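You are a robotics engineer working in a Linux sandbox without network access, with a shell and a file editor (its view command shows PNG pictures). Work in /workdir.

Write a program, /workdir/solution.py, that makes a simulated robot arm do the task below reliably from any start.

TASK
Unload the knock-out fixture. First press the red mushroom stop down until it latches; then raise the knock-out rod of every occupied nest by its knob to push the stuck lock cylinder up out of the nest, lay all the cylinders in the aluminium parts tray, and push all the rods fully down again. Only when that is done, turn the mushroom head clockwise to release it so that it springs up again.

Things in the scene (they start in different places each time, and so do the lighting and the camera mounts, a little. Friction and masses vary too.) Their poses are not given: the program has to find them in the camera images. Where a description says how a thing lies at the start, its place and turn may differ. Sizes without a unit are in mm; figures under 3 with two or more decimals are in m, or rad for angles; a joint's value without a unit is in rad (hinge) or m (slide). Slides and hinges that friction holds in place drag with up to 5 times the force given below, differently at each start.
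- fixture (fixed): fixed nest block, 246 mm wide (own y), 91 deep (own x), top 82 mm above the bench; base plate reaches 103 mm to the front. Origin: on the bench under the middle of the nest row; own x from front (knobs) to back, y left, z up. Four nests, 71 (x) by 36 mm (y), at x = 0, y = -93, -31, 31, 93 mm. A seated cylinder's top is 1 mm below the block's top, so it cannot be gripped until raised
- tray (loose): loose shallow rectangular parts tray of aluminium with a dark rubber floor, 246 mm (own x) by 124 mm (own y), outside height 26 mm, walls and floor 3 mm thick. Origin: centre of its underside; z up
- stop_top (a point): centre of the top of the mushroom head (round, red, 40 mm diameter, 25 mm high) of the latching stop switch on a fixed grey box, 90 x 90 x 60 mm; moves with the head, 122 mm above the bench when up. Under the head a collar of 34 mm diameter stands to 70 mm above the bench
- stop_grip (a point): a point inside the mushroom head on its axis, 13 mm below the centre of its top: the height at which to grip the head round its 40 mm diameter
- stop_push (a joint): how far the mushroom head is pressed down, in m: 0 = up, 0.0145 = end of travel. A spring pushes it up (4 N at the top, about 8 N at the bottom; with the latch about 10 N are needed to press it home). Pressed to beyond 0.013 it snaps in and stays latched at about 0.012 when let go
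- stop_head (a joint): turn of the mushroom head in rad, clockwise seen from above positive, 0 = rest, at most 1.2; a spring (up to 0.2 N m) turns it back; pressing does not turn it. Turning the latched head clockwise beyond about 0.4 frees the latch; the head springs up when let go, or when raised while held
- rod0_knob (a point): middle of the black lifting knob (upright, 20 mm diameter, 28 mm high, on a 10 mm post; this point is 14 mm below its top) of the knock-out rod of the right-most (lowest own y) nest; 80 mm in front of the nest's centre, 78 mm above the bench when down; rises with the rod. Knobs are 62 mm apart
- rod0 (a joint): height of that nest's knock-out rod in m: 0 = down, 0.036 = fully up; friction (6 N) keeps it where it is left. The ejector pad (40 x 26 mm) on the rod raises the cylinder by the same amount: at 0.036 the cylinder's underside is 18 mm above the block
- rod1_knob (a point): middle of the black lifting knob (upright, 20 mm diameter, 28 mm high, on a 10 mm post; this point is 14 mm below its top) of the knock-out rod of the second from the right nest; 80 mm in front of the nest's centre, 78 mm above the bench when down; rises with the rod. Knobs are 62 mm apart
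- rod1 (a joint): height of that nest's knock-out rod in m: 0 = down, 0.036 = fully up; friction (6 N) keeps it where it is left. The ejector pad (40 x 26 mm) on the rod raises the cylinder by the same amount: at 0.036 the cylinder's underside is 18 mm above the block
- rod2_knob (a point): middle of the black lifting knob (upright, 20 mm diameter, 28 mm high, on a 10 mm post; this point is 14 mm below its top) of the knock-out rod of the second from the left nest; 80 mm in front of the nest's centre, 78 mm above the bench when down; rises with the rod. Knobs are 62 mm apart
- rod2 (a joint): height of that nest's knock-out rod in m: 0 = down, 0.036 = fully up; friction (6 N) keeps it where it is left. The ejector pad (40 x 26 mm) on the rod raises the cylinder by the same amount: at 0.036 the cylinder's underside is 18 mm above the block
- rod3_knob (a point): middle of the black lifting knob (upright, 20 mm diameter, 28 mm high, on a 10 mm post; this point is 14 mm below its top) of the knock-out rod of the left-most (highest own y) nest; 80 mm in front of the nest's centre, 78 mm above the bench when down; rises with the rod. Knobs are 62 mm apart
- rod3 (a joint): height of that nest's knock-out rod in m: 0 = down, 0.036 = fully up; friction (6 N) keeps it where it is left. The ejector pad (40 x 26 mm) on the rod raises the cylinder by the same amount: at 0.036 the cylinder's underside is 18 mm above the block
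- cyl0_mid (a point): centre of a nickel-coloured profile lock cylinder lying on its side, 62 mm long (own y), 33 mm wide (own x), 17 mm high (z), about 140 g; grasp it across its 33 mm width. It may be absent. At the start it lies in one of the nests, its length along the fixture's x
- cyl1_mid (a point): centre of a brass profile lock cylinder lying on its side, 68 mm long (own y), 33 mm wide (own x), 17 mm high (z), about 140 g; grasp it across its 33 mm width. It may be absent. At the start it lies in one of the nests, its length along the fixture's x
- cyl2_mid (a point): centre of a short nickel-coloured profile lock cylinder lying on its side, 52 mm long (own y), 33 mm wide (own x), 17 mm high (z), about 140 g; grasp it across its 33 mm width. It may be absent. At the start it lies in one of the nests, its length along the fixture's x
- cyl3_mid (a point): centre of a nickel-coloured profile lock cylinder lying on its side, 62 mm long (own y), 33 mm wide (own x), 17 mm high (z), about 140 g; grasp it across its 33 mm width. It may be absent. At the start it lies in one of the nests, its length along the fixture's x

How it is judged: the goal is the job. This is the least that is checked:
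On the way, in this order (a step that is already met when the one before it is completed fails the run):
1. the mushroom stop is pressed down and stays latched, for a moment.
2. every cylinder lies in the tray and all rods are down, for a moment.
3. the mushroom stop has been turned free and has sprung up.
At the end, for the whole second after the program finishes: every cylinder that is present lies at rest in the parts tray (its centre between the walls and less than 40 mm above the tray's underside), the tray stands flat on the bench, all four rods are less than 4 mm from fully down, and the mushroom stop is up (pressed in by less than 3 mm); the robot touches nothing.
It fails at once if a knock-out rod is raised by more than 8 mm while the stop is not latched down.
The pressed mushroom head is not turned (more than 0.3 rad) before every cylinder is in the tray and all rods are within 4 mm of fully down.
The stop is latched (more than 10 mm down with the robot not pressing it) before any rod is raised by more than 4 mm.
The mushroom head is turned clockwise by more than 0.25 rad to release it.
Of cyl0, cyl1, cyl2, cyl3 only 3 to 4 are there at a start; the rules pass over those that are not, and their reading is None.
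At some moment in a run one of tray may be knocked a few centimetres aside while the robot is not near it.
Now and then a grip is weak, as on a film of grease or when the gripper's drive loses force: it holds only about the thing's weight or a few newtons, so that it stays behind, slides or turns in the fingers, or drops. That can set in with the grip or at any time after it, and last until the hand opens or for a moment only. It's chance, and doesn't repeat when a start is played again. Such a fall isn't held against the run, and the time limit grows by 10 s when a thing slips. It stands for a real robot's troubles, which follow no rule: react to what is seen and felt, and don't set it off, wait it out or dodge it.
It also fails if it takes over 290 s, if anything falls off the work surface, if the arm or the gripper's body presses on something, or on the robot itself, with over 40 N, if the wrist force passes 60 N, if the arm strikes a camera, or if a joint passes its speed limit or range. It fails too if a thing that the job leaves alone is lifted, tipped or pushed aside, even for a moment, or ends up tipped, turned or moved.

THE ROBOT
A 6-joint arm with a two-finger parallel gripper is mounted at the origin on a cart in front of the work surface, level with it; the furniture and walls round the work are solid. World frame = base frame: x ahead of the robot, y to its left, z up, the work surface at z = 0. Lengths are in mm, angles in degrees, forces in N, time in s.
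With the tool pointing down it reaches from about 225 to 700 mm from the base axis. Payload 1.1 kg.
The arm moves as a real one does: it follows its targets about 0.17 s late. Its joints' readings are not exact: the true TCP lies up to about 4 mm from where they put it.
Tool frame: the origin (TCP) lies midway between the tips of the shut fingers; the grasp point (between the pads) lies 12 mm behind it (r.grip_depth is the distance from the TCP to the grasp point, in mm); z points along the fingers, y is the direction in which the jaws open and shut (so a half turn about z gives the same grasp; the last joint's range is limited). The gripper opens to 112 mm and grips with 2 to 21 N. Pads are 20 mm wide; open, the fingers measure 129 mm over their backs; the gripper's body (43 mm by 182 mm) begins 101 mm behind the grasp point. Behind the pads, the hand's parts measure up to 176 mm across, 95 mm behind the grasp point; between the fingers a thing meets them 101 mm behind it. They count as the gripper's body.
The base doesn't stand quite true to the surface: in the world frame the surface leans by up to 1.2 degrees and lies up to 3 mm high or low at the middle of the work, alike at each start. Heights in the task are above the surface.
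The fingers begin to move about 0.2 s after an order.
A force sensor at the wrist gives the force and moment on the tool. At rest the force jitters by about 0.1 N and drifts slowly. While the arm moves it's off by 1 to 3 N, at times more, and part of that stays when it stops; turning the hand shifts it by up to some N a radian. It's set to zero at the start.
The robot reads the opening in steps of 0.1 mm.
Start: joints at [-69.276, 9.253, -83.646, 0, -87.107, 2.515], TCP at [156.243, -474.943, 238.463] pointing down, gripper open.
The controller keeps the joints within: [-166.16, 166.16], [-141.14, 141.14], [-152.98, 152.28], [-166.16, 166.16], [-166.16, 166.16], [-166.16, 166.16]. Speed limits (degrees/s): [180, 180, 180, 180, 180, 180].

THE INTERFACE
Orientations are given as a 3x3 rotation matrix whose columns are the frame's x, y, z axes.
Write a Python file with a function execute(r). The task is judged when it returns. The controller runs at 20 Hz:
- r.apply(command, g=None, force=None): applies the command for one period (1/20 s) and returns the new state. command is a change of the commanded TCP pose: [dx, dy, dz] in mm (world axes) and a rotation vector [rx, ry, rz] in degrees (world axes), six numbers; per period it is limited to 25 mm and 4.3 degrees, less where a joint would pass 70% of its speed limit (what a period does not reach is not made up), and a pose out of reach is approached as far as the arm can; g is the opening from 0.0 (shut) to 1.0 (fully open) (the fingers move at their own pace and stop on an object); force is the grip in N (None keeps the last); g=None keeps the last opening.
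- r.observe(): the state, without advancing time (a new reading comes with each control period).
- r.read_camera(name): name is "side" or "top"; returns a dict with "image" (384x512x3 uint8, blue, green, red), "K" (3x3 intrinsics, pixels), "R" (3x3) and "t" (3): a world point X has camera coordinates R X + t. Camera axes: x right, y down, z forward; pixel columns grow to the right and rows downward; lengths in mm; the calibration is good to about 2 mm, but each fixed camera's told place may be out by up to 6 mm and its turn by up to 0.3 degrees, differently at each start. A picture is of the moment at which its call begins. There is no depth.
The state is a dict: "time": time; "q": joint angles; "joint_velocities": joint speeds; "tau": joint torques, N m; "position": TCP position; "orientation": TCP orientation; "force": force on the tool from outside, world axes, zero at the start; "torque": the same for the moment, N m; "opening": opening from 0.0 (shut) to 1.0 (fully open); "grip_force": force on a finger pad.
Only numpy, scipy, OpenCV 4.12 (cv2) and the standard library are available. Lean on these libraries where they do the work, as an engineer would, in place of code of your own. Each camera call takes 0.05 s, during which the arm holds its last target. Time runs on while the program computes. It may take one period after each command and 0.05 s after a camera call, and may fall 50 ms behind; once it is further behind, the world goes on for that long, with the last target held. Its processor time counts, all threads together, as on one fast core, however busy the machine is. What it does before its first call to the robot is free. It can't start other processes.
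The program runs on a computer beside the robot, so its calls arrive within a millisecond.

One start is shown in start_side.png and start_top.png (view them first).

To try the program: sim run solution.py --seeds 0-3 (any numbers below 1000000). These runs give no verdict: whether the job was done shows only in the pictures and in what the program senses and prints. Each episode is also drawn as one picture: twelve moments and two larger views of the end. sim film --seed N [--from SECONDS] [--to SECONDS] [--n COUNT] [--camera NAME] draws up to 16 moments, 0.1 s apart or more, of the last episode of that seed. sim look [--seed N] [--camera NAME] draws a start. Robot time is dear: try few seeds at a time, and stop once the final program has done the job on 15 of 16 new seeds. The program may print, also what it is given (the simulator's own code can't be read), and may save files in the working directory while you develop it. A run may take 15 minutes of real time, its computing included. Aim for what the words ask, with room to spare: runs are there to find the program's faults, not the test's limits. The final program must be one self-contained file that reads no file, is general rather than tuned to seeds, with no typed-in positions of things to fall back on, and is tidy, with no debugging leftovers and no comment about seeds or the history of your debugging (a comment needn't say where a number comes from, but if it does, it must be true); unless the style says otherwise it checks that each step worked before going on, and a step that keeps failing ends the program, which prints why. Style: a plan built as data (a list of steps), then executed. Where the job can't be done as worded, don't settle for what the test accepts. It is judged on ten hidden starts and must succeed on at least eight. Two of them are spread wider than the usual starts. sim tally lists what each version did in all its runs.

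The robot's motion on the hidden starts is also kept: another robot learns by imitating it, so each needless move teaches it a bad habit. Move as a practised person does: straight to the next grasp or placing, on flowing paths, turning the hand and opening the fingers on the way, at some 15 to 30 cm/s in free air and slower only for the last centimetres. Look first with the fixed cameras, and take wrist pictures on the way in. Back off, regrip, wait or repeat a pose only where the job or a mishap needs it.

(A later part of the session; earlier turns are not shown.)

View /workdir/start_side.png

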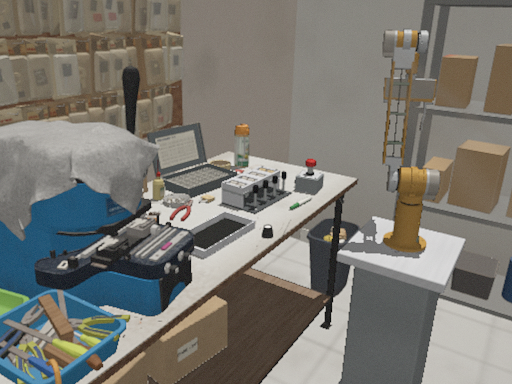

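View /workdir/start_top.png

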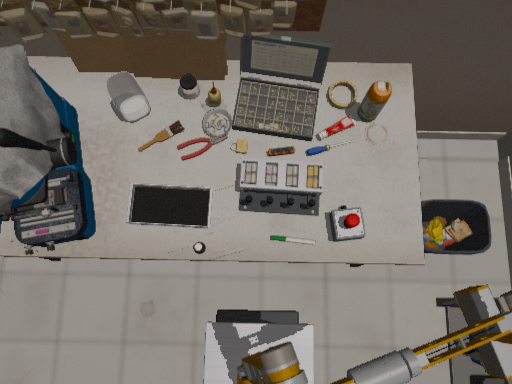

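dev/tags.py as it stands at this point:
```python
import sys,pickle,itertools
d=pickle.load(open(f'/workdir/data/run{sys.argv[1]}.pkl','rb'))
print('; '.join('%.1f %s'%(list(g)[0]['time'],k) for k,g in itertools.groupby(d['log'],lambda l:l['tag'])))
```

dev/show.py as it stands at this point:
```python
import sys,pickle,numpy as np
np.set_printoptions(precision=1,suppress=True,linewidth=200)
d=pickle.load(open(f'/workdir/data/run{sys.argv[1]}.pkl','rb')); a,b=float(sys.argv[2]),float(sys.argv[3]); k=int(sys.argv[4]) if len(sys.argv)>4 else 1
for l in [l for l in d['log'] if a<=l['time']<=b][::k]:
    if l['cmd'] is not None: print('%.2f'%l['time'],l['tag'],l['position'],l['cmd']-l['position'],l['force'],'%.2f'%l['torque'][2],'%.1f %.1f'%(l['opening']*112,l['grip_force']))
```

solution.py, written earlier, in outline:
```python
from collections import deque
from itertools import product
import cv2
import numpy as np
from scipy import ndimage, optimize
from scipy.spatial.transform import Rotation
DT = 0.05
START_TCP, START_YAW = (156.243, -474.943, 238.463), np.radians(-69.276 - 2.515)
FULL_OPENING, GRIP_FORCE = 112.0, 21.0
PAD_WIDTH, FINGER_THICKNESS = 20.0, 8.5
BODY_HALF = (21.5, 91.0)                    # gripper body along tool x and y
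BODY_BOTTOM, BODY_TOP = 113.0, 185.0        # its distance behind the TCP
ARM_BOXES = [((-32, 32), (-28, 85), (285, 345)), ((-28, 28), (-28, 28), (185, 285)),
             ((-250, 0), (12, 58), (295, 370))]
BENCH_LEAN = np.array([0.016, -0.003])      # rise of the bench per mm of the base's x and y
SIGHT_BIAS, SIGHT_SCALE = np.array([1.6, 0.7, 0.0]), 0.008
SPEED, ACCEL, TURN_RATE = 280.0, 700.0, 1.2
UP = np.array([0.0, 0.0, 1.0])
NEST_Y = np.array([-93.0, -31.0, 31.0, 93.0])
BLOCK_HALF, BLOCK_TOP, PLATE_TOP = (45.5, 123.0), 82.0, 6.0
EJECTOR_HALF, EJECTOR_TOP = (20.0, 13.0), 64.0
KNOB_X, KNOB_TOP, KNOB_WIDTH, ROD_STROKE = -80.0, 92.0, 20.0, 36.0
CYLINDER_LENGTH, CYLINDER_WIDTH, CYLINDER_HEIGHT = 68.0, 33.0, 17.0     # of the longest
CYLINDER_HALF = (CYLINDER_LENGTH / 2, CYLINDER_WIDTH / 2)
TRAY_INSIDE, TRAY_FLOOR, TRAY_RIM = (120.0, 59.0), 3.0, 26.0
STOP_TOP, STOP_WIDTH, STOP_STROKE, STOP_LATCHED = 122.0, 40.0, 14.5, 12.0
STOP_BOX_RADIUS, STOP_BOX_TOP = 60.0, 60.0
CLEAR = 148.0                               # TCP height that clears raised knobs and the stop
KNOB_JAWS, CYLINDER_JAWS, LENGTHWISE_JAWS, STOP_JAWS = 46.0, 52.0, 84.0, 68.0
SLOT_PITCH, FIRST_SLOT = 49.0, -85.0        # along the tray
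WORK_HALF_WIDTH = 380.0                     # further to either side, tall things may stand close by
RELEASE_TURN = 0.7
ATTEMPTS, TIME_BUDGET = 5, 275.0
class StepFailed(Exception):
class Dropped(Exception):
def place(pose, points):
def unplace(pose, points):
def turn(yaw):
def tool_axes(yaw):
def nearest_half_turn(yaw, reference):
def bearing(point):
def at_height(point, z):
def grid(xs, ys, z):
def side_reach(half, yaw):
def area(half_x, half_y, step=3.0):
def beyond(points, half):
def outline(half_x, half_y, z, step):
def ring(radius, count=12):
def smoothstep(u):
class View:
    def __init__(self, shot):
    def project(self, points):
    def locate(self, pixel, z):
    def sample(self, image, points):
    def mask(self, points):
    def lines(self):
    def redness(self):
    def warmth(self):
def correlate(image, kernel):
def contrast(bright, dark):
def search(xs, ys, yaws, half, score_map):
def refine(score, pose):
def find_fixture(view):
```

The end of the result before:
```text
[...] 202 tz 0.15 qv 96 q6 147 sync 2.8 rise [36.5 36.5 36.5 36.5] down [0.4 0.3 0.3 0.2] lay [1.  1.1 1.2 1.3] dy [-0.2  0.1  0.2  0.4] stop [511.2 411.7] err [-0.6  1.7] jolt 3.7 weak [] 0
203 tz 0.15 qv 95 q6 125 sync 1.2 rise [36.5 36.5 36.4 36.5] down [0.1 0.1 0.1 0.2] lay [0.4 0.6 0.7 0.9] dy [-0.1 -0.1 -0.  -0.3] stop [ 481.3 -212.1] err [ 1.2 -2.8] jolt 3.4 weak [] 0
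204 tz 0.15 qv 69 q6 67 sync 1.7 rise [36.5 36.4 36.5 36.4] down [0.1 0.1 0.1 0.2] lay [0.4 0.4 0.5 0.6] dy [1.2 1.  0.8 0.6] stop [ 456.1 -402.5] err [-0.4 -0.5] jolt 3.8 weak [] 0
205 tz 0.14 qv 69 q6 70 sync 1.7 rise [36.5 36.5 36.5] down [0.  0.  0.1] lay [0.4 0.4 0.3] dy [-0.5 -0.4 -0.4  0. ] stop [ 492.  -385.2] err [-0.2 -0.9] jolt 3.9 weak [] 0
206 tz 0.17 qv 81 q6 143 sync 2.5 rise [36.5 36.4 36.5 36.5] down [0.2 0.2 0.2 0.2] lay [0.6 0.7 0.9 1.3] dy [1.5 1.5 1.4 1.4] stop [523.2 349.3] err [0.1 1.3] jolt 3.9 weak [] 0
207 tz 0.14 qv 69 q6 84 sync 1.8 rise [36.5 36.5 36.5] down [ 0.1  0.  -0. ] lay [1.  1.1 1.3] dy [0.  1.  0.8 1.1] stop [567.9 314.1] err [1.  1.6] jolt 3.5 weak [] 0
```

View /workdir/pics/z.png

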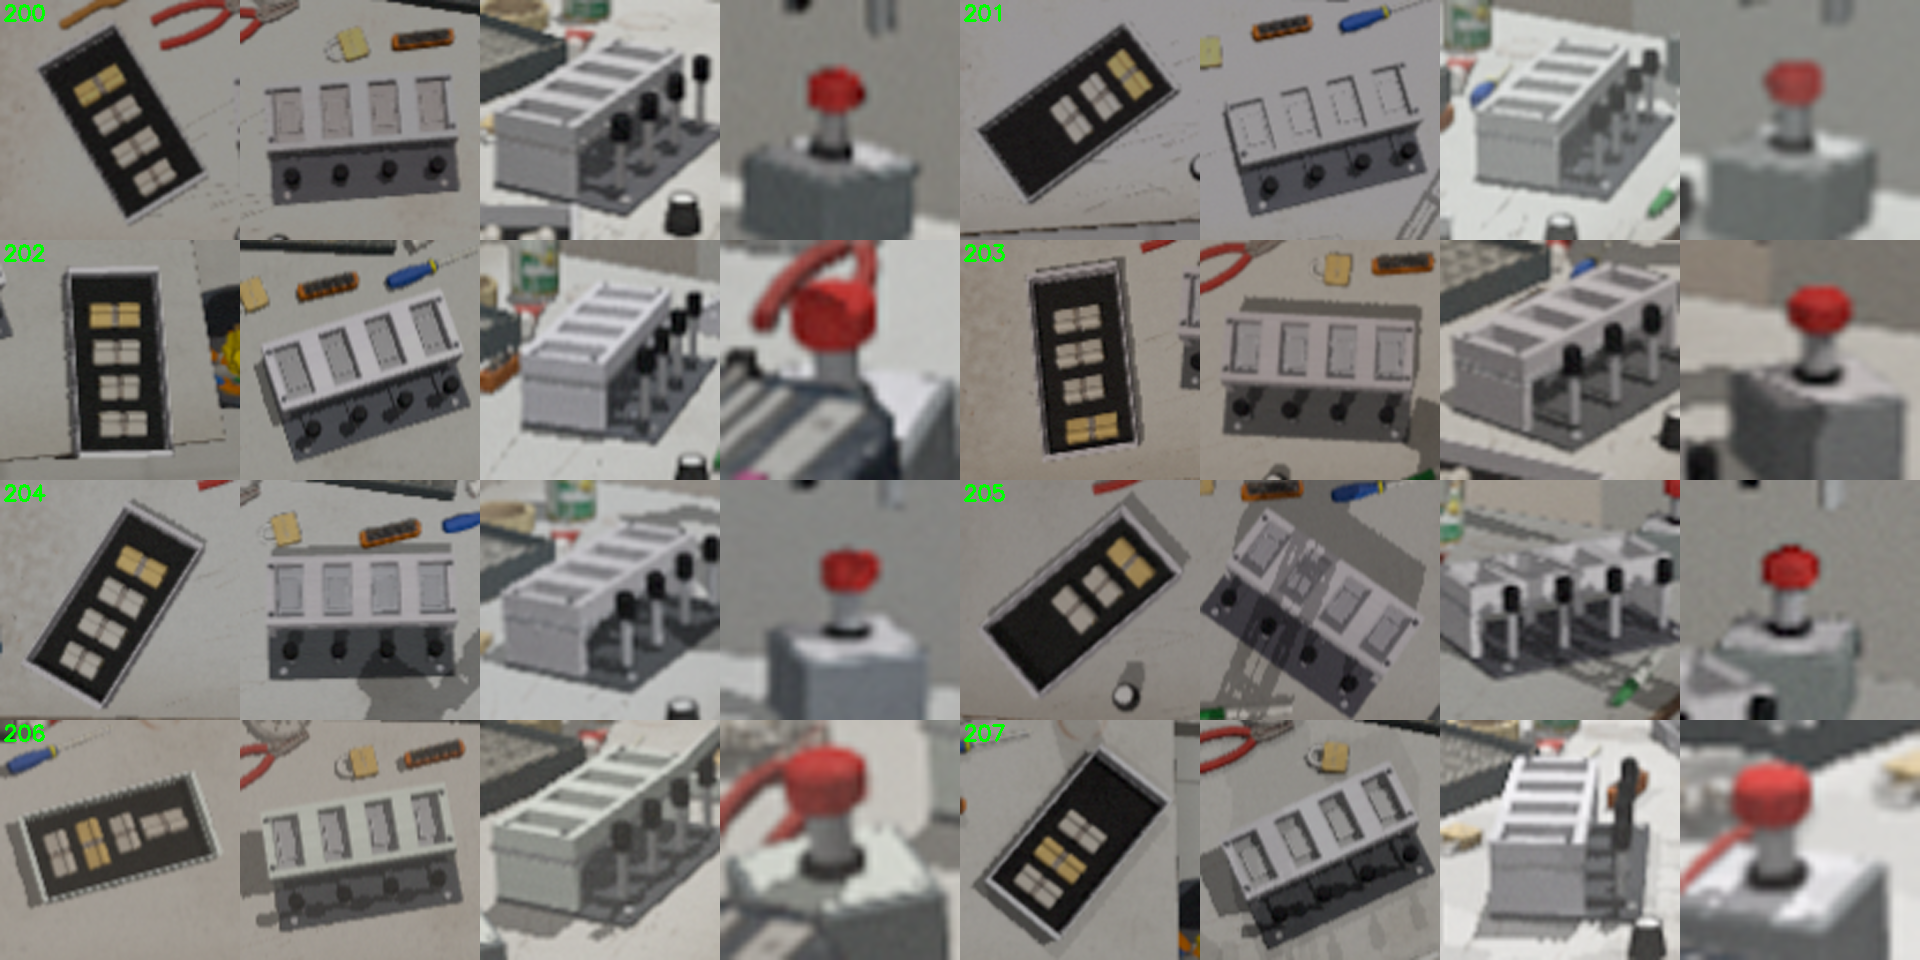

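```bash
cd /workdir && python3 dev/tags.py 200 | tr ';' '\n' | grep unload | tr '\n' ';'; echo; python3 dev/show.py 200 32.5 37.5 | awk 'NR<200' | cut -c1-130
```

```bash
cd /workdir && sim run solution.py --seeds 208-215
```

```text
 18.4 unload/reach/travel; 19.9 unload/close; 20.5 unload/carry/travel; 22.7 unload/carry/touch_down/push; 23.1 unload/carry/relax; 23.1 unload/carry/open; 23.4 unload/reach/travel; 25.8 unload/close; 26.3 unload/carry/travel; 28.7 unload/carry/touch_down/push; 29.1 unload/carry/relax; 29.1 unload/carry/open; 29.4 unload/reach/travel; 32.0 unload/close; 32.5 unload/carry/travel; 35.1 unload/carry/touch_down/push; 35.3 unload/carry/relax; 35.4 unload/carry/open; 35.6 unload/reach/travel; 38.5 unload/close; 39.0 unload/carry/travel; 41.9 unload/carry/touch_down/push; 42.3 unload/carry/relax; 42.4 unload/carry/open;
32.52 unload/carry/travel [566.5  -8.6 101.6] [-0.2 -0.   0.7] [-0.2 -0.1  0.1] -0.01 31.5 21.0
32.57 unload/carry/travel [566.4  -8.6 101.6] [-0.2 -0.   3.2] [-0.2 -0.  -0. ] -0.00 31.5 21.0
32.62 unload/carry/travel [566.4  -8.6 101.6] [-0.1 -0.   7.5] [ 0.5 -0.3 -0.2] -0.01 31.5 21.0
32.67 unload/carry/travel [565.2  -8.7 101.6] [ 1.1  0.  13.6] [ 0.4  0.3 -0.5] -0.00 31.5 21.0
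32.72 unload/carry/travel [563.5  -8.7 101.9] [ 2.7  0.1 21. ] [-0.2 -0.1 -2.2] -0.01 31.5 21.0
32.77 unload/carry/travel [562.3  -8.7 104.4] [ 3.9  1.2 26.6] [-0.6  0.3 -2.8] -0.00 31.5 21.0
32.82 unload/carry/travel [562.5  -8.7 110. ] [ 3.6  3.6 27.4] [-0.6  0.1 -2.1] -0.00 31.5 21.0
32.87 unload/carry/travel [563.8  -8.6 117.5] [ 2.2  7.1 24.9] [-0.4  0.  -1.8] 0.01 31.5 21.0
32.92 unload/carry/travel [564.8  -7.6 125.4] [ 1.  10.9 20.6] [ 0.3 -0.8 -1.5] -0.00 31.5 21.0
32.97 unload/carry/travel [565.5  -5.3 132.5] [ 0.  14.9 16. ] [ 0.1 -1.2 -1.3] 0.00 31.5 21.0
33.02 unload/carry/travel [565.8  -1.9 138.3] [-0.6 19.3 11.3] [ 0.1 -1.  -0.7] -0.00 31.5 21.0
33.07 unload/carry/travel [565.9   2.9 142.6] [-1.1 24.1  6.9] [-0.1 -1.  -0.7] 0.01 31.5 21.0
33.12 unload/carry/travel [565.7   9.  145.5] [-1.5 29.3  3.7] [-0.9 -0.9 -1. ] -0.01 31.5 21.0
33.17 unload/carry/travel [565.4  16.5 147.1] [-1.7 34.8  1.7] [-0.5 -1.8 -1.7] 0.01 31.5 21.0
33.22 unload/carry/travel [565.   25.7 147.9] [-1.9 39.5  0.7] [-0.4 -1.6 -1.9] 0.01 31.5 21.0
33.27 unload/carry/travel [564.5  36.5 148.2] [-2.  42.6 -0. ] [-0.3 -1.6 -2.3] 0.01 31.5 21.0
33.32 unload/carry/travel [564.   48.6 148.9] [-2.  44.4 -1.1] [-0.6 -1.  -1.5] -0.00 31.5 21.0
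33.37 unload/carry/travel [563.6  61.5 149.8] [-2.3 45.4 -2.3] [-0.4 -0.5 -1.4] -0.01 31.5 21.0
33.42 unload/carry/travel [563.3  74.9 150.2] [-2.6 45.9 -3.1] [ 0.5 -1.  -1.5] 0.01 31.5 21.0
33.47 unload/carry/travel [562.8  88.6 150.2] [-2.6 46.1 -3.4] [ 0.8 -0.4 -1.4] 0.01 31.5 21.0
33.52 unload/carry/travel [562.2 102.4 150. ] [-2.6 46.2 -3.5] [ 0.2 -0.  -1.6] 0.00 31.5 21.0
33.57 unload/carry/travel [561.6 116.2 149.7] [-2.6 46.3 -3.6] [-0.6  1.1 -0.6] 0.00 31.5 21.0
33.62 unload/carry/travel [561.  130.1 149.4] [-2.6 46.3 -3.6] [-0.4  0.6 -1.3] -0.00 31.5 21.0
33.67 unload/carry/travel [560.5 143.9 149.1] [-2.7 46.3 -3.7] [ 0.7 -0.3 -1.7] -0.00 31.5 21.0
33.72 unload/carry/travel [559.9 157.8 148.8] [-2.7 46.4 -3.8] [-0.1  0.5 -1.5] -0.00 30.2 21.3
33.77 unload/carry/travel [559.3 171.7 148.4] [-2.7 46.4 -3.7] [ 0.5  0.7 -1.9] 0.00 29.1 20.2
33.82 unload/carry/travel [558.7 185.6 148. ] [-2.7 46.  -3.7] [ 0.4  0.9 -0.8] -0.00 29.1 20.2
33.87 unload/carry/travel [558.2 199.4 147.7] [-2.6 44.  -4.1] [-0.7  0.3  0.1] 0.00 29.1 20.2
33.92 unload/carry/travel [557.6 213.1 147.4] [-2.5 41.1 -5.3] [-1.3  0.3 -0.4] 0.00 29.1 20.2
33.97 unload/carry/travel [556.9 226.3 146.8] [-2.3 38.  -7.4] [-0.3  1.5 -2.1] -0.00 29.1 20.2
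34.02 unload/carry/travel [556.2 239.  145.9] [ -1.9  35.  -10.4] [-0.4  0.3 -1.3] -0.01 29.1 20.2
34.07 unload/carry/travel [555.3 251.2 144.2] [ -1.4  30.7 -13.5] [ 0.   0.3 -1.3] -0.00 29.1 20.2
34.12 unload/carry/travel [554.  262.7 141.6] [ -0.4  26.1 -16.7] [ 0.6  2.4 -2. ] -0.01 29.1 20.2
34.17 unload/carry/travel [553.5 272.2 138. ] [ -0.1  22.4 -19.8] [ 0.2  1.  -1. ] -0.01 29.1 20.2
34.27 unload/carry/travel [552.3 287.1 128.5] [  0.8  12.2 -18. ] [-0.1  1.  -1.6] 0.01 29.1 20.2
34.32 unload/carry/travel [551.9 291.8 124.2] [  1.1  11.3 -22.5] [ 0.7  0.4 -1.8] -0.01 29.1 20.2
34.37 unload/carry/travel [552.2 296.2 119.4] [  0.6   9.7 -27.4] [ 0.1  0.  -0.6] 0.00 29.1 20.2
34.42 unload/carry/travel [552.9 300.4 113.7] [ -0.1   7.1 -31.9] [ 0.2  0.7 -1.7] 0.01 29.1 20.2
34.47 unload/carry/travel [554.2 304.6 106.8] [ -1.4   3.6 -34.7] [ 1.2  0.8 -0.3] 0.00 29.1 20.2
34.52 unload/carry/travel [554.1 307.5  98. ] [ -1.4   0.8 -34.9] [-0.7  0.6 -1.4] -0.01 29.1 20.2
34.57 unload/carry/travel [554.  309.1  88.4] [ -1.2  -0.8 -33.6] [-0.1 -0.1 -2.5] 0.00 29.1 20.2
34.62 unload/carry/travel [553.9 310.   79. ] [ -1.1  -1.8 -31.8] [ 0.   0.2 -1. ] -0.00 29.1 20.2
34.67 unload/carry/travel [553.8 310.6  70.1] [ -1.1  -2.3 -29.8] [ 0.6 -0.  -1.4] -0.01 29.1 20.2
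34.72 unload/carry/travel [553.8 310.8  61.7] [ -1.1  -2.5 -27.6] [ 0.9 -0.3 -1.5] 0.01 29.1 20.2
34.77 unload/carry/travel [554.  310.7  53.9] [ -1.2  -2.4 -25.4] [-0.1  0.  -1.7] 0.01 29.1 20.2
34.82 unload/carry/travel [554.2 310.2  46.5] [ -1.4  -2.  -22.9] [ 0.3  0.1 -2.1] 0.01 29.1 20.2
34.87 unload/carry/travel [554.2 309.3  39.5] [ -1.5  -1.1 -20.1] [ 0.5  0.4 -1.9] -0.00 29.1 20.2
34.92 unload/carry/travel [554.4 308.1  33.2] [ -1.7   0.1 -17.2] [-0.4  0.1 -1.8] -0.01 29.1 20.2
34.97 unload/carry/travel [554.5 307.2  27.6] [ -1.8   1.1 -14.4] [ 0.4 -1.  -2. ] -0.00 29.1 20.2
35.02 unload/carry/travel [553.9 307.8  22.9] [ -1.1   0.5 -11.7] [-0.3 -0.  -2.2] -0.00 29.1 20.2
35.07 unload/carry/touch_down/push [553.5 308.2  18.9] [-0.8  0.1 -9.5] [-0.1  0.1 -2. ] 0.00 29.1 20.2
35.12 unload/carry/touch_down/push [553.3 308.2  15.7] [-0.6  0.1 -8.1] [-0.2  0.7 -2.3] -0.01 29.1 20.2
35.17 unload/carry/touch_down/push [553.4 308.   13.1] [-0.7  0.5 -7.2] [-0.1 -0.2 -1.6] 0.00 29.1 20.2
35.22 unload/carry/touch_down/push [553.6 307.5  10.9] [-1.   1.  -6.7] [-0.3 -0.1 -1.8] 0.01 29.1 20.2
35.27 unload/carry/touch_down/push [553.6 307.5   9.2] [-1.   0.9 -6.8] [ 0.2 -0.9  0.8] 0.01 29.1 20.2
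35.32 unload/carry/relax [553.6 307.6   8.9] [-0.  -0.1  0.3] [ 0.2 -0.7  2.4] 0.00 29.1 20.2
35.37 unload/carry/open [553.6 307.6   8.7] [-0.1 -0.   0.5] [ 0.1 -0.9  2.3] 0.01 29.1 20.2
35.42 unload/carry/open [553.6 307.7   8.7] [-0.  -0.1  0.5] [ 0.3 -0.8  2.6] 0.01 29.1 20.2
35.47 unload/carry/open [553.6 307.7   8.7] [-0.  -0.1  0.5] [ 0.3 -0.7  2.2] 0.01 29.1 20.2
35.52 unload/carry/open [553.6 307.7   8.7] [-0.  -0.1  0.5] [ 0.1 -0.4  2.1] 0.00 29.1 20.2
35.57 unload/carry/open [553.8 307.9   8.1] [-0.2 -0.4  1.1] [-0.4  0.  -0.9] -0.00 32.1 0.0
35.62 unload/reach/travel [553.8 308.    8.3] [-0.3 -0.4  1.8] [ 0.2 -0.2 -0.1] 0.00 35.4 0.0
35.67 unload/reach/travel [553.7 307.8   8.2] [-0.1 -0.3  4.4] [ 0.1  0.1 -0.3] -0.00 36.5 0.0
35.72 unload/reach/travel [552.8 307.4   8.1] [0.7 0.2 8.8] [ 0.  -0.2 -0.3] 0.00 36.8 0.0
35.77 unload/reach/travel [552.3 307.    8.4] [ 1.2  0.5 14.6] [ 0.9 -0.2 -0.5] 0.01 37.0 0.0
35.82 unload/reach/travel [551.1 306.3   9.5] [ 2.5  1.2 21.3] [ 0.   0.2 -1.2] 0.00 37.1 0.1
35.87 unload/reach/travel [550.7 306.   13.3] [ 2.9  1.5 27. ] [-0.5 -0.  -1.1] -0.00 37.1 0.0
35.92 unload/reach/travel [551.1 306.3  19.5] [ 2.5  1.2 32. ] [-0.5  0.8 -0.5] -0.00 37.1 0.0
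35.97 unload/reach/travel [551.7 306.6  27.8] [ 1.9  0.9 36.7] [ 0.6  0.1 -0.5] 0.01 37.1 0.0
36.02 unload/reach/travel [552.2 307.   37.7] [ 1.4  0.6 40.2] [ 0.7  0.6 -0.7] 0.01 37.1 0.0
36.07 unload/reach/travel [552.6 307.2  48.7] [ 1. -0. 41.] [-0.1  0.1 -1.6] 0.00 37.1 0.0
36.12 unload/reach/travel [552.9 307.4  60.6] [ 0.7 -1.7 40.2] [ 0.1 -0.  -0.8] -0.01 40.1 0.0
36.17 unload/reach/travel [553.1 307.6  72.7] [ 0.7 -4.4 37.9] [ 0.2 -0.1 -1.5] -0.00 45.5 0.0
36.22 unload/reach/travel [553.2 307.3  84.4] [ 0.8 -7.7 35. ] [ 1.3 -0.8 -0.9] 0.00 49.6 0.0
36.27 unload/reach/travel [553.  306.4  95.4] [  1.2 -11.5  31.7] [ 0.4  0.1 -1. ] 0.00 51.2 0.0
36.32 unload/reach/travel [552.7 304.9 105.4] [  1.8 -15.8  28.2] [ 0.8  0.4 -0.8] -0.00 51.7 0.0
36.37 unload/reach/travel [552.2 302.9 114.4] [  2.7 -20.6  24.7] [ 0.2 -0.1 -0. ] -0.00 51.8 0.0
36.42 unload/reach/travel [552.  299.1 122.4] [  3.2 -24.7  21.2] [0.  0.5 0.2] -0.00 52.0 0.0
36.47 unload/reach/travel [552.6 293.1 129.4] [  3.1 -27.7  17.6] [-0.5  1.4 -0.1] -0.01 52.0 0.0
36.52 unload/reach/travel [553.3 286.6 135.6] [  2.9 -30.8  13.5] [-1.2  0.1 -0.7] -0.01 52.0 0.0
36.57 unload/reach/travel [554.9 279.5 141.6] [  1.8 -34.8   8.8] [-0.2  1.1  0.1] -0.01 52.0 0.0
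36.62 unload/reach/travel [555.9 271.1 146. ] [  1.4 -38.6   4.6] [0.6 0.6 0.8] 0.00 52.0 0.0
36.67 unload/reach/travel [556.6 261.4 148.8] [  1.4 -42.7   1.8] [ 1.2  1.1 -0.1] -0.01 52.0 0.0
36.72 unload/reach/travel [557.2 250.5 150.5] [  1.5 -45.7   0.1] [ 1.4  0.9 -0.3] -0.00 52.0 0.0
36.77 unload/reach/travel [557.8 238.4 151.4] [  1.6 -47.5  -0.8] [0.7 1.8 0.9] -0.01 52.0 0.0
36.82 unload/reach/travel [558.6 225.5 151.9] [  1.5 -48.5  -1.3] [ 0.6  1.  -1. ] -0.00 52.0 0.0
36.87 unload/reach/travel [559.4 212.1 152.2] [  1.4 -49.   -1.6] [ 0.1  0.1 -1.5] -0.00 52.0 0.0
36.92 unload/reach/travel [560.3 198.5 152.4] [  1.2 -49.2  -1.8] [ 0.5 -0.7 -0.6] -0.00 52.0 0.0
36.97 unload/reach/travel [561.1 184.5 152.4] [  1.  -49.1  -1.8] [ 0.3 -0.2 -1.2] -0.02 52.0 0.0
37.02 unload/reach/travel [562.1 170.2 152.5] [  0.8 -48.8  -1.9] [ 0.1  0.5 -0. ] 0.01 52.0 0.0
37.07 unload/reach/travel [563.  155.7 152.5] [  0.6 -48.2  -1.9] [ 0.1 -1.1 -1.2] -0.00 52.0 0.0
37.12 unload/reach/travel [564.  141.  152.5] [  0.3 -47.4  -1.9] [-0.3 -0.5 -0.4] -0.01 52.0 0.0
37.17 unload/reach/travel [565.  126.1 152.5] [  0.  -46.4  -1.9] [ 0.9  0.2 -1. ] -0.01 52.0 0.0
37.22 unload/reach/travel [565.6 112.3 152.5] [  0.  -46.5  -1.9] [ 0.6  1.2 -0.7] -0.00 52.0 0.0
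37.27 unload/reach/travel [566.3  98.6 152.6] [  0.  -46.7  -1.9] [ 0.2  0.5 -0.2] -0.00 52.0 0.0
37.32 unload/reach/travel [567.1  84.7 152.6] [ -0.  -46.7  -2. ] [-0.5 -0.  -1. ] -0.01 52.0 0.0
37.37 unload/reach/travel [567.8  70.6 152.6] [ -0.1 -46.4  -2. ] [0.6 0.4 0.1] 0.00 52.0 0.0
37.42 unload/reach/travel [568.5  56.7 152.6] [ -0.1 -45.9  -2. ] [ 1.3 -0.8  0.1] -0.00 52.0 0.0
37.47 unload/reach/travel [569.2  42.8 152.6] [ -0.2 -44.6  -2. ] [ 0.3  0.1 -0.3] -0.00 52.0 0.0
```

```text
seed 208: ran (52.55 s, 0.3 s of it while the program computed)
  peaks (forces smoothed over 0.04 s; joint_speed as a share of its limit): {'wrist_N': 28.72, 'joint_speed': 0.53}
  printed:
    done: 3 cylinders in the tray, rods down, stop released
seed 209: ran (50.46 s, 0.26 s of it while the program computed)
  peaks (forces smoothed over 0.04 s; joint_speed as a share of its limit): {'wrist_N': 28.37, 'joint_speed': 0.5}
  printed:
    done: 3 cylinders in the tray, rods down, stop released
seed 210: ran (68.33 s, 0.28 s of it while the program computed)
  peaks (forces smoothed over 0.04 s; joint_speed as a share of its limit): {'wrist_N': 28.39, 'joint_speed': 0.43}
  printed:
    done: 4 cylinders in the tray, rods down, stop released
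seed 211: ran (49.62 s, 0.27 s of it while the program computed)
  peaks (forces smoothed over 0.04 s; joint_speed as a share of its limit): {'wrist_N': 28.06, 'joint_speed': 0.39}
  printed:
    done: 3 cylinders in the tray, rods down, stop released
seed 212: ran (51.33 s, 0.23 s of it while the program computed)
  peaks (forces smoothed over 0.04 s; joint_speed as a share of its limit): {'wrist_N': 29.06, 'joint_speed': 0.39}
  printed:
    done: 3 cylinders in the tray, rods down, stop released
seed 213: ran (61.58 s, 0.33 s of it while the program computed)
  peaks (forces smoothed over 0.04 s; joint_speed as a share of its limit): {'wrist_N': 28.1, 'joint_speed': 0.39}
  printed:
    done: 4 cylinders in the tray, rods down, stop released
seed 214: ran (59.13 s, 0.23 s of it while the program computed)
  peaks (forces smoothed over 0.04 s; joint_speed as a share of its limit): {'wrist_N': 28.94, 'joint_speed': 0.39}
  printed:
    done: 4 cylinders in the tray, rods down, stop released
seed 215: ran (60.83 s, 0.23 s of it while the program computed)
  peaks (forces smoothed over 0.04 s; joint_speed as a share of its limit): {'wrist_N': 28.62, 'joint_speed': 0.39}
  printed:
    done: 4 cylinders in the tray, rods down, stop released
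seed 208 drawn, picture: /workdir/pics/film_93_208.png
seed 209 drawn, picture: /workdir/pics/film_93_209.png
seed 210 drawn, picture: /workdir/pics/film_93_210.png
seed 211 drawn, picture: /workdir/pics/film_93_211.png
seed 212 drawn, picture: /workdir/pics/film_93_212.png
seed 213 drawn, picture: /workdir/pics/film_93_213.png
seed 214 drawn, picture: /workdir/pics/film_93_214.png
seed 215 drawn, picture: /workdir/pics/film_93_215.png
8 run
```

```bash
cd /workdir && python3 -c "
import cv2; print(cv2.imread('pics/film_93_208.png').shape)"; sim tally | tail -4; md5sum solution.py
```

View /workdir/pics/film_93_210.png

```text
(1125, 1200, 3)
version 7, dev/xtest.py: 4 runs, on seeds 15-18; peak wrist force 8 N, highest fall 0 mm, largest shift of a thing to be left alone 0 mm
version 8, dev/inject.py: 8 runs, on seeds 19-25; peak wrist force 31 N, highest fall 106 mm, largest shift of a thing to be left alone 0 mm
version 9, dev/inject2.py: 6 runs, on seeds 26-31; peak wrist force 29 N, highest fall 99 mm, largest shift of a thing to be left alone 0 mm
version 10, solution.py as it stands: 8 runs, on seeds 208-215; peak wrist force 29 N, highest fall 0 mm, largest shift of a thing to be left alone 0 mm
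2f1df8de3d7f795be7b1634b8bfa6757  solution.py
```

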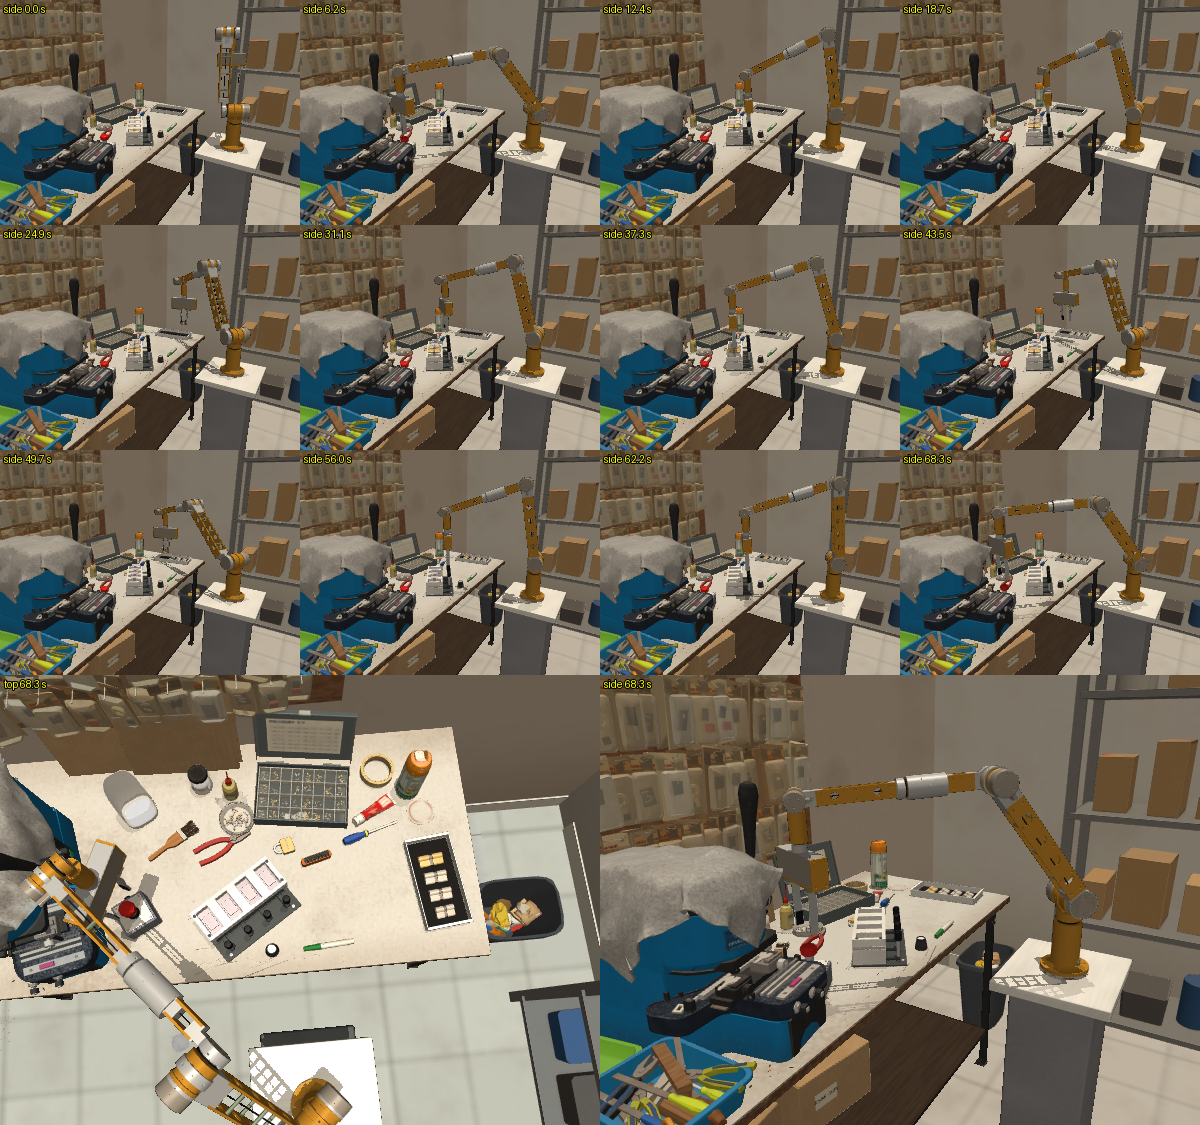

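```bash
cd /workdir && python3 - <<'P'
import cv2,numpy as np
for name,seeds in (('za',range(208,212)),('zb',range(212,216))):
    rows=[]
    for s in seeds:
        im=cv2.imread(f'pics/film_93_{s}.png')[675:]
        top=cv2.resize(im[110:330,20:520],None,fx=1.9,fy=1.9,interpolation=cv2.INTER_CUBIC)
        side=cv2.resize(im[180:320,730:1030],(896,418),interpolation=cv2.INTER_CUBIC)
        r=np.hstack([top,side]); cv2.putText(r,str(s),(5,28),0,1,(0,255,0),2); rows.append(r)
    cv2.imwrite(f'pics/{name}.png',np.vstack(rows))
P
```

View /workdir/pics/za.png

View /workdir/pics/zb.png

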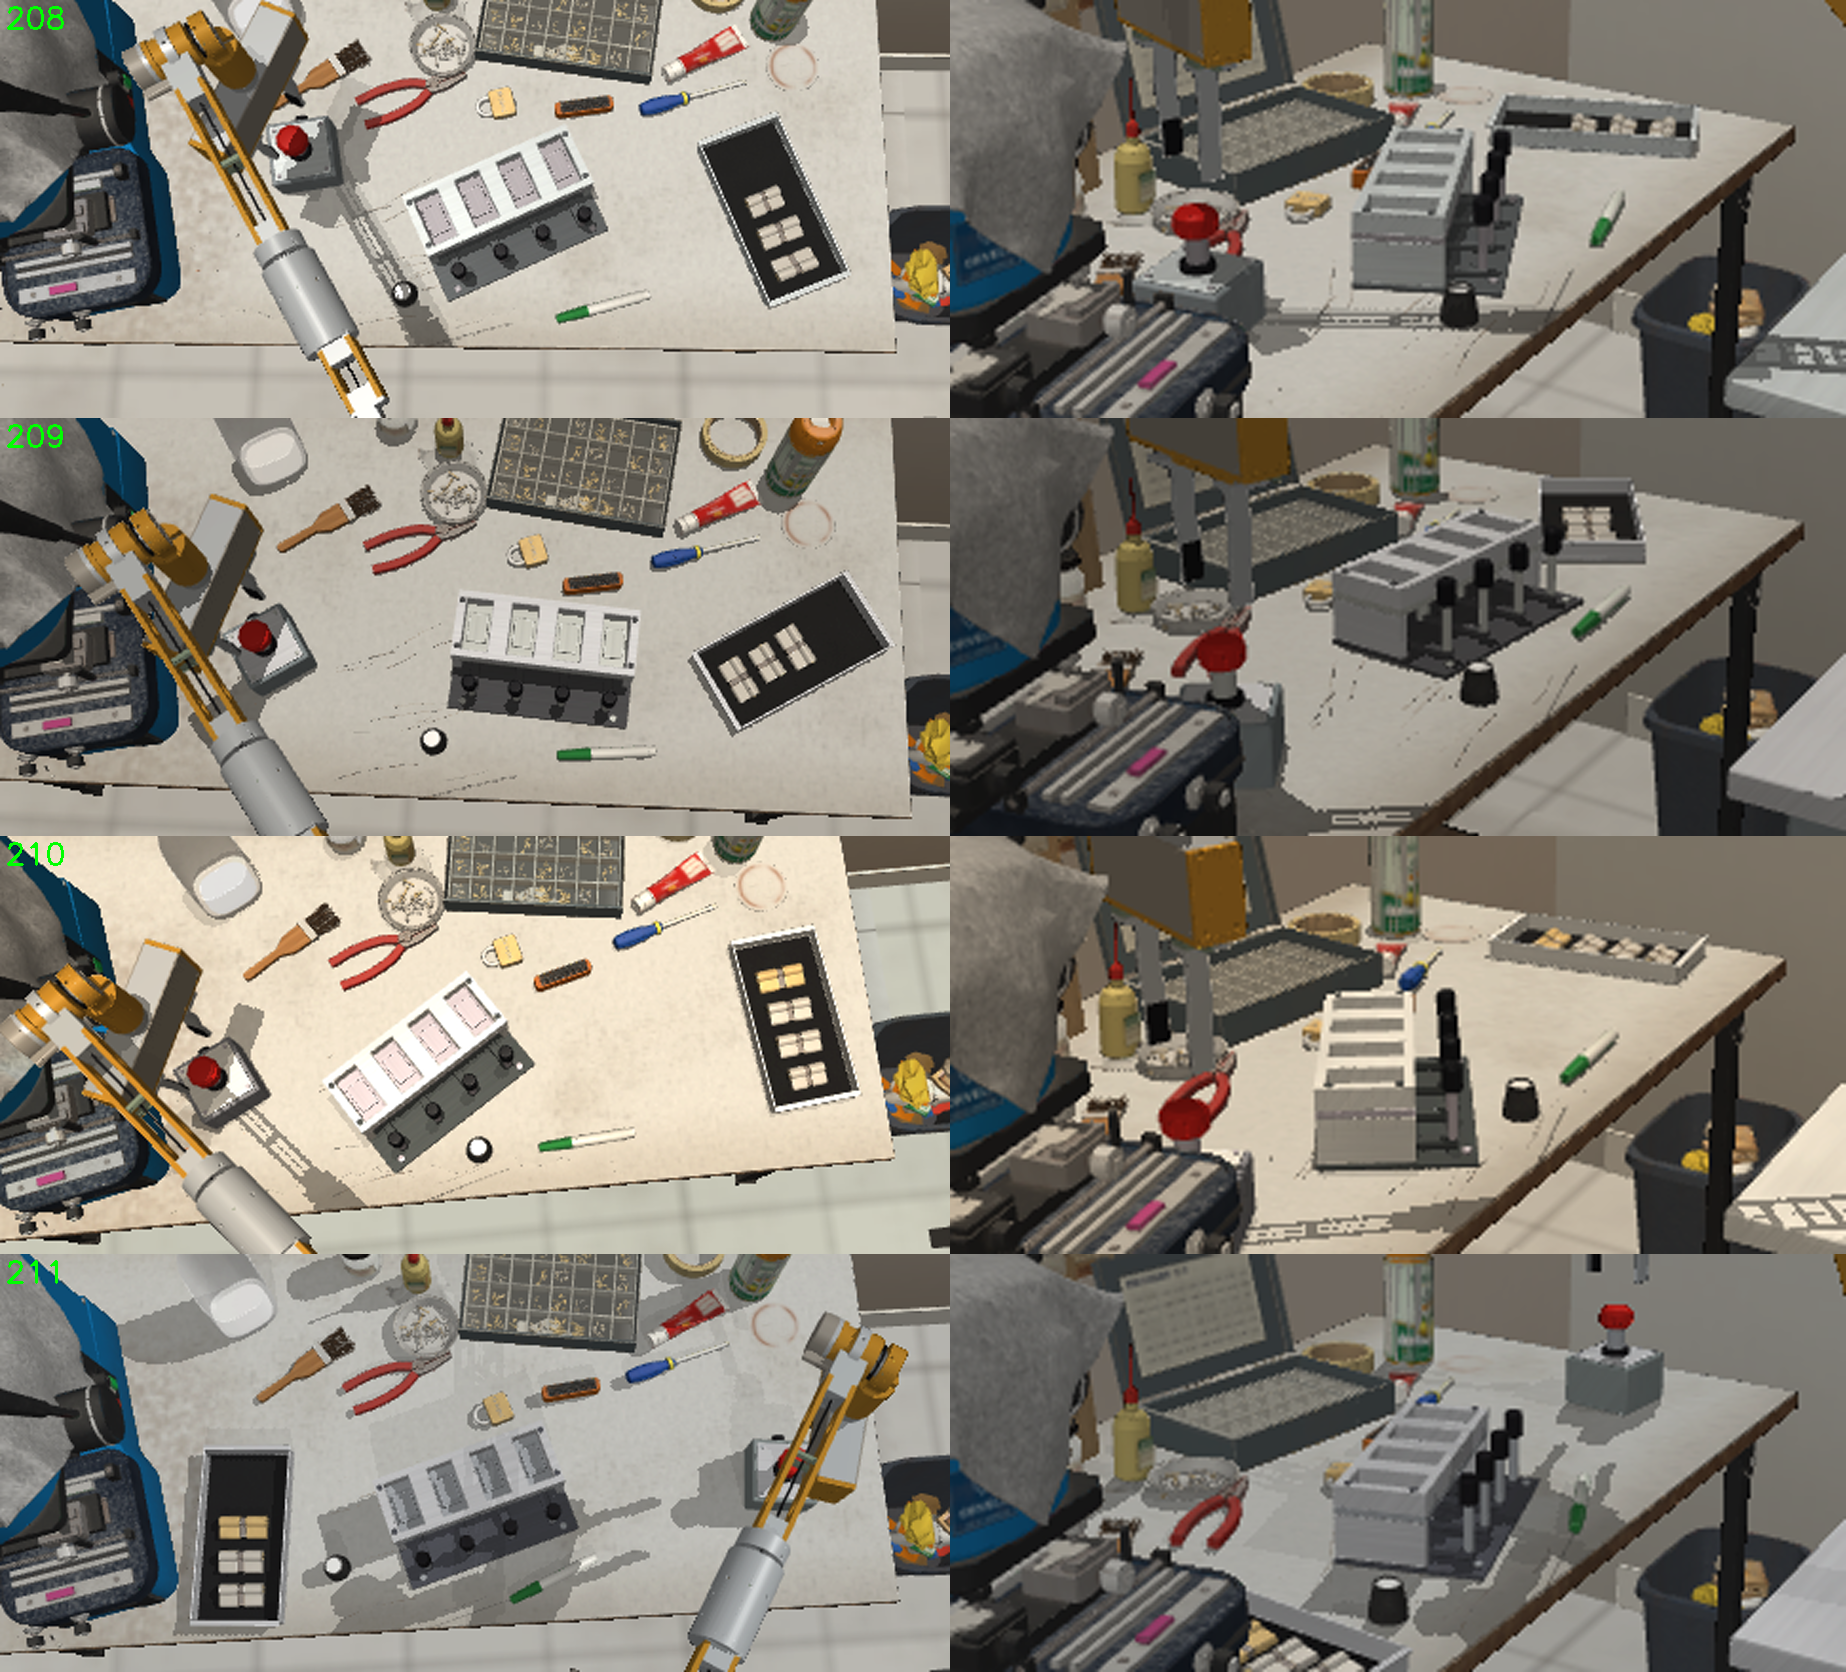

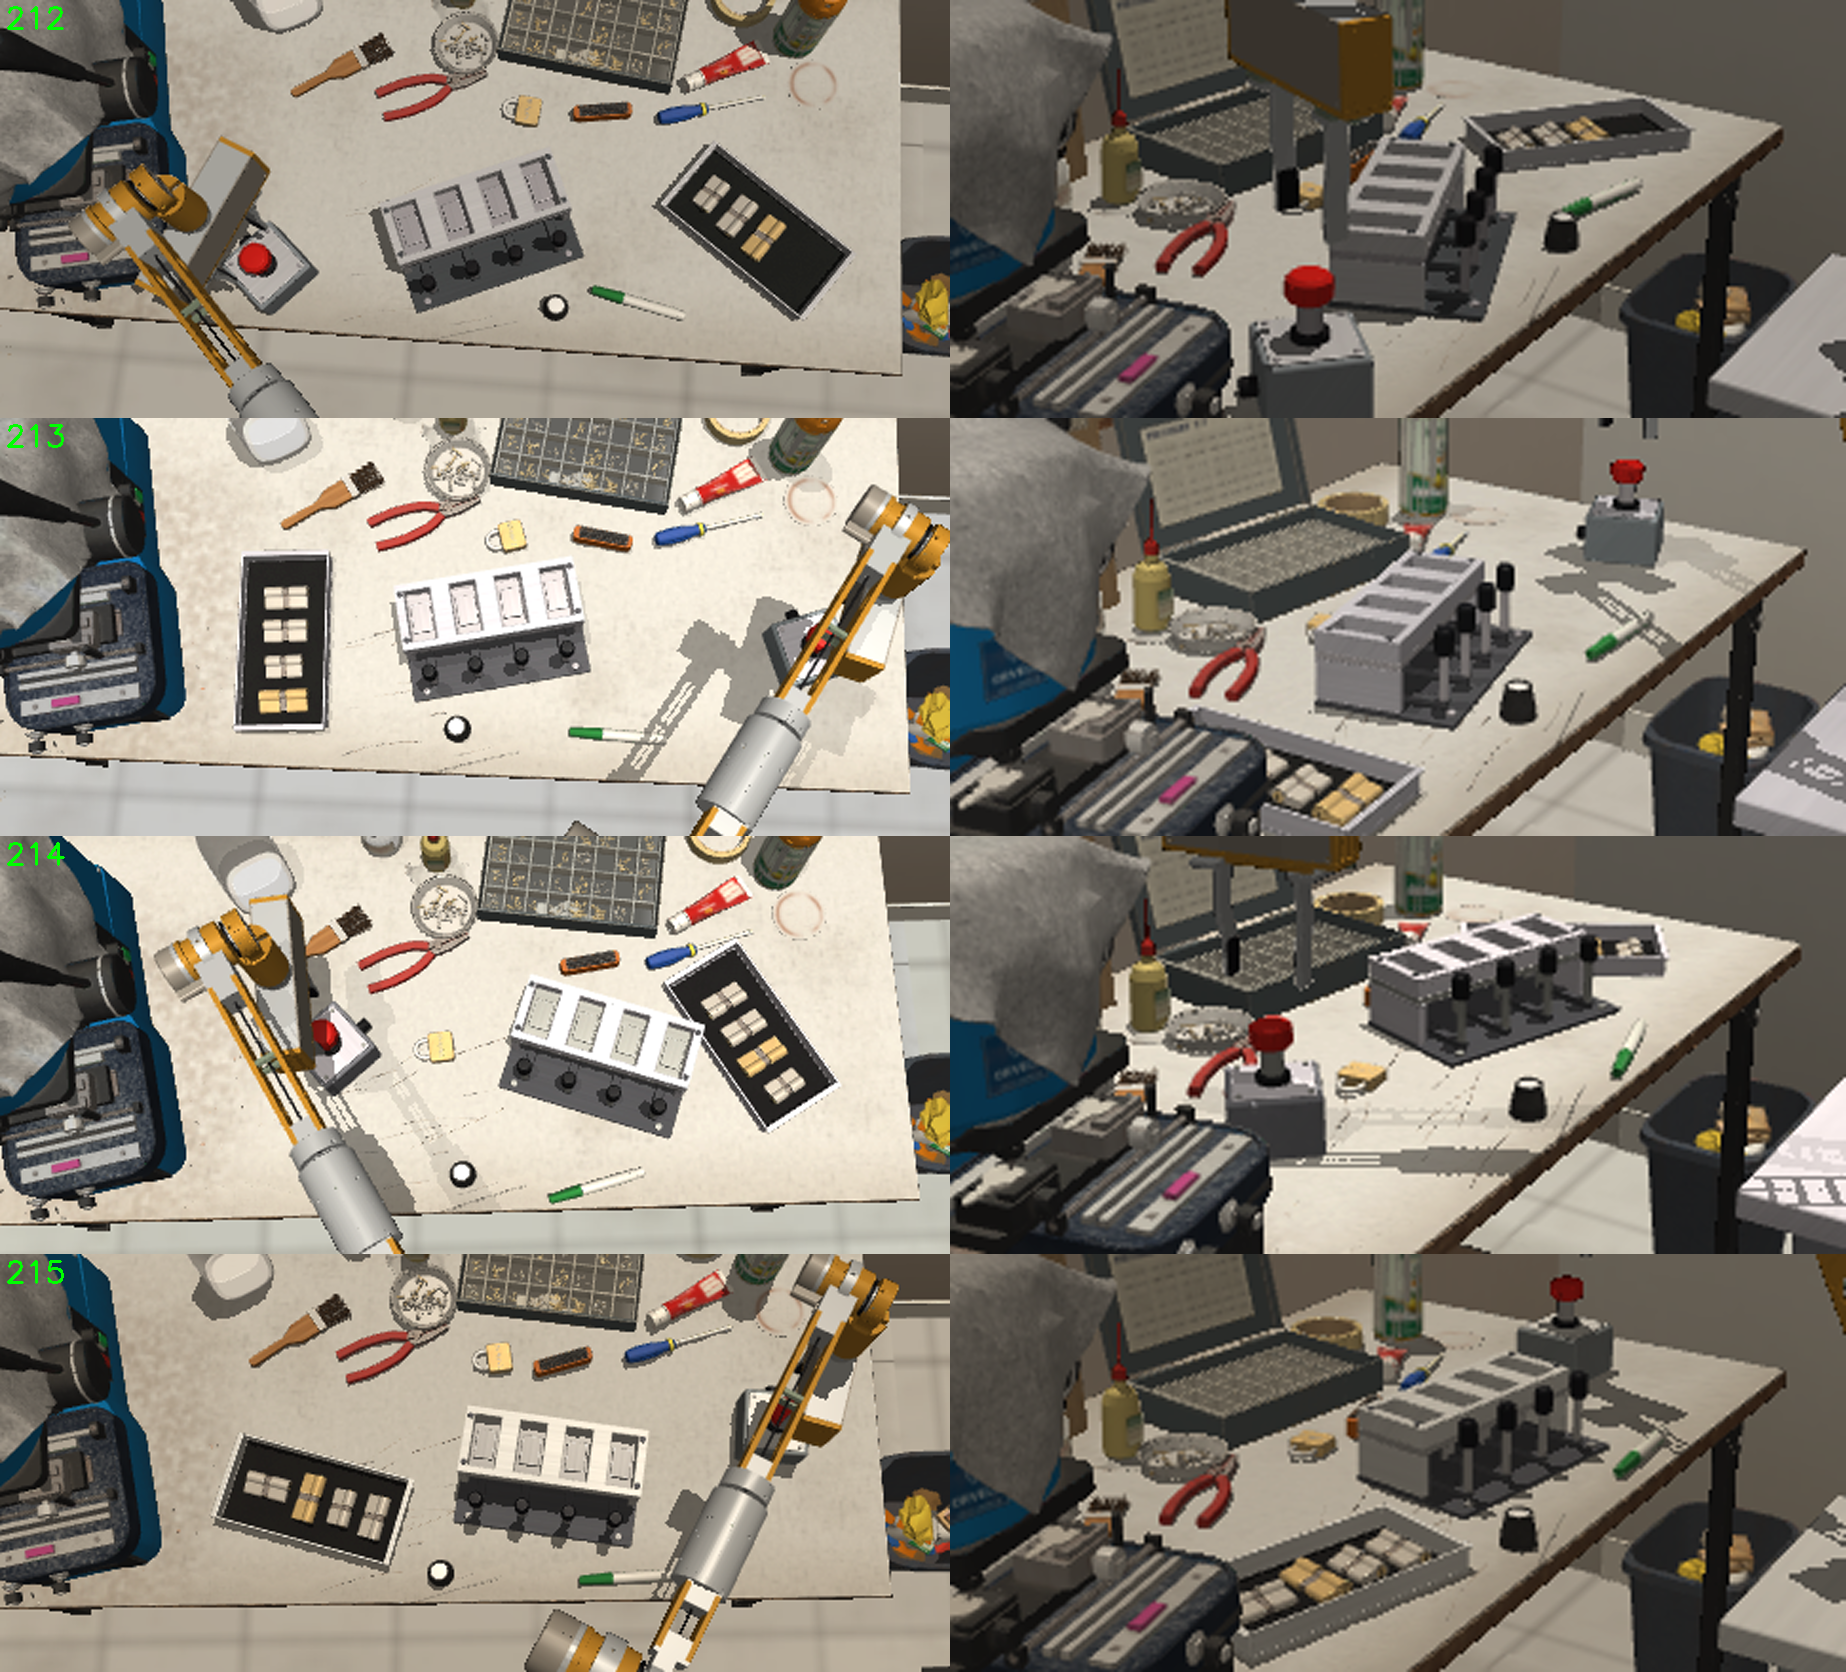

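```bash
cd /workdir && sim tally; OMP_NUM_THREADS=1 python3 - <<'P'
import sys,pickle; sys.path.insert(0,'/workdir')
from solution import *
for s in range(200,208):
    d=pickle.load(open(f'data/run{s}.pkl','rb')); P=[View(p) for n,p,st,w in d['pics'] if n=='top']
    t0,level=find_tray(P[0]); t=track_tray(P[-1],t0,level); print(s,'tray moved %.0f mm'%np.linalg.norm((t-t0)[:2]))
P
grep -n -i 'seed\|debug\|open(.*\.\(pkl\|png\|txt\)' solution.py; wc -l solution.py
```

```text
version 1, dev/cap.py: 4 runs, on seeds 0-3; peak wrist force 0 N, highest fall 0 mm, largest shift of a thing to be left alone 0 mm
version 2, dev/cap.py: 24 runs, on seeds 0-23; peak wrist force 0 N, highest fall 0 mm, largest shift of a thing to be left alone 0 mm
version 3, dev/e1.py: 1 runs, on seeds 0; peak wrist force 22 N, highest fall 0 mm, largest shift of a thing to be left alone 0 mm
version 4, dev/wrap.py: 6 runs, on seeds 0-5; peak wrist force 44 N, highest fall 536 mm, largest shift of a thing to be left alone 923 mm
version 5, dev/dropdata.py: 4 runs, on seeds 3-4,6,20; peak wrist force 31 N, highest fall 100 mm, largest shift of a thing to be left alone 4 mm
version 6, dev/wrap.py: 28 runs, on seeds 7-14,18,27-28,100-107,200-207; peak wrist force 30 N, highest fall 1 mm, largest shift of a thing to be left alone 0 mm
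version 7, dev/xtest.py: 4 runs, on seeds 15-18; peak wrist force 8 N, highest fall 0 mm, largest shift of a thing to be left alone 0 mm
version 8, dev/inject.py: 8 runs, on seeds 19-25; peak wrist force 31 N, highest fall 106 mm, largest shift of a thing to be left alone 0 mm
version 9, dev/inject2.py: 6 runs, on seeds 26-31; peak wrist force 29 N, highest fall 99 mm, largest shift of a thing to be left alone 0 mm
version 10, solution.py as it stands: 8 runs, on seeds 208-215; peak wrist force 29 N, highest fall 0 mm, largest shift of a thing to be left alone 0 mm
200 tray moved 6 mm
201 tray moved 16 mm
202 tray moved 40 mm
203 tray moved 34 mm
204 tray moved 10 mm
205 tray moved 0 mm
206 tray moved 8 mm
207 tray moved 63 mm
1053 solution.py
```

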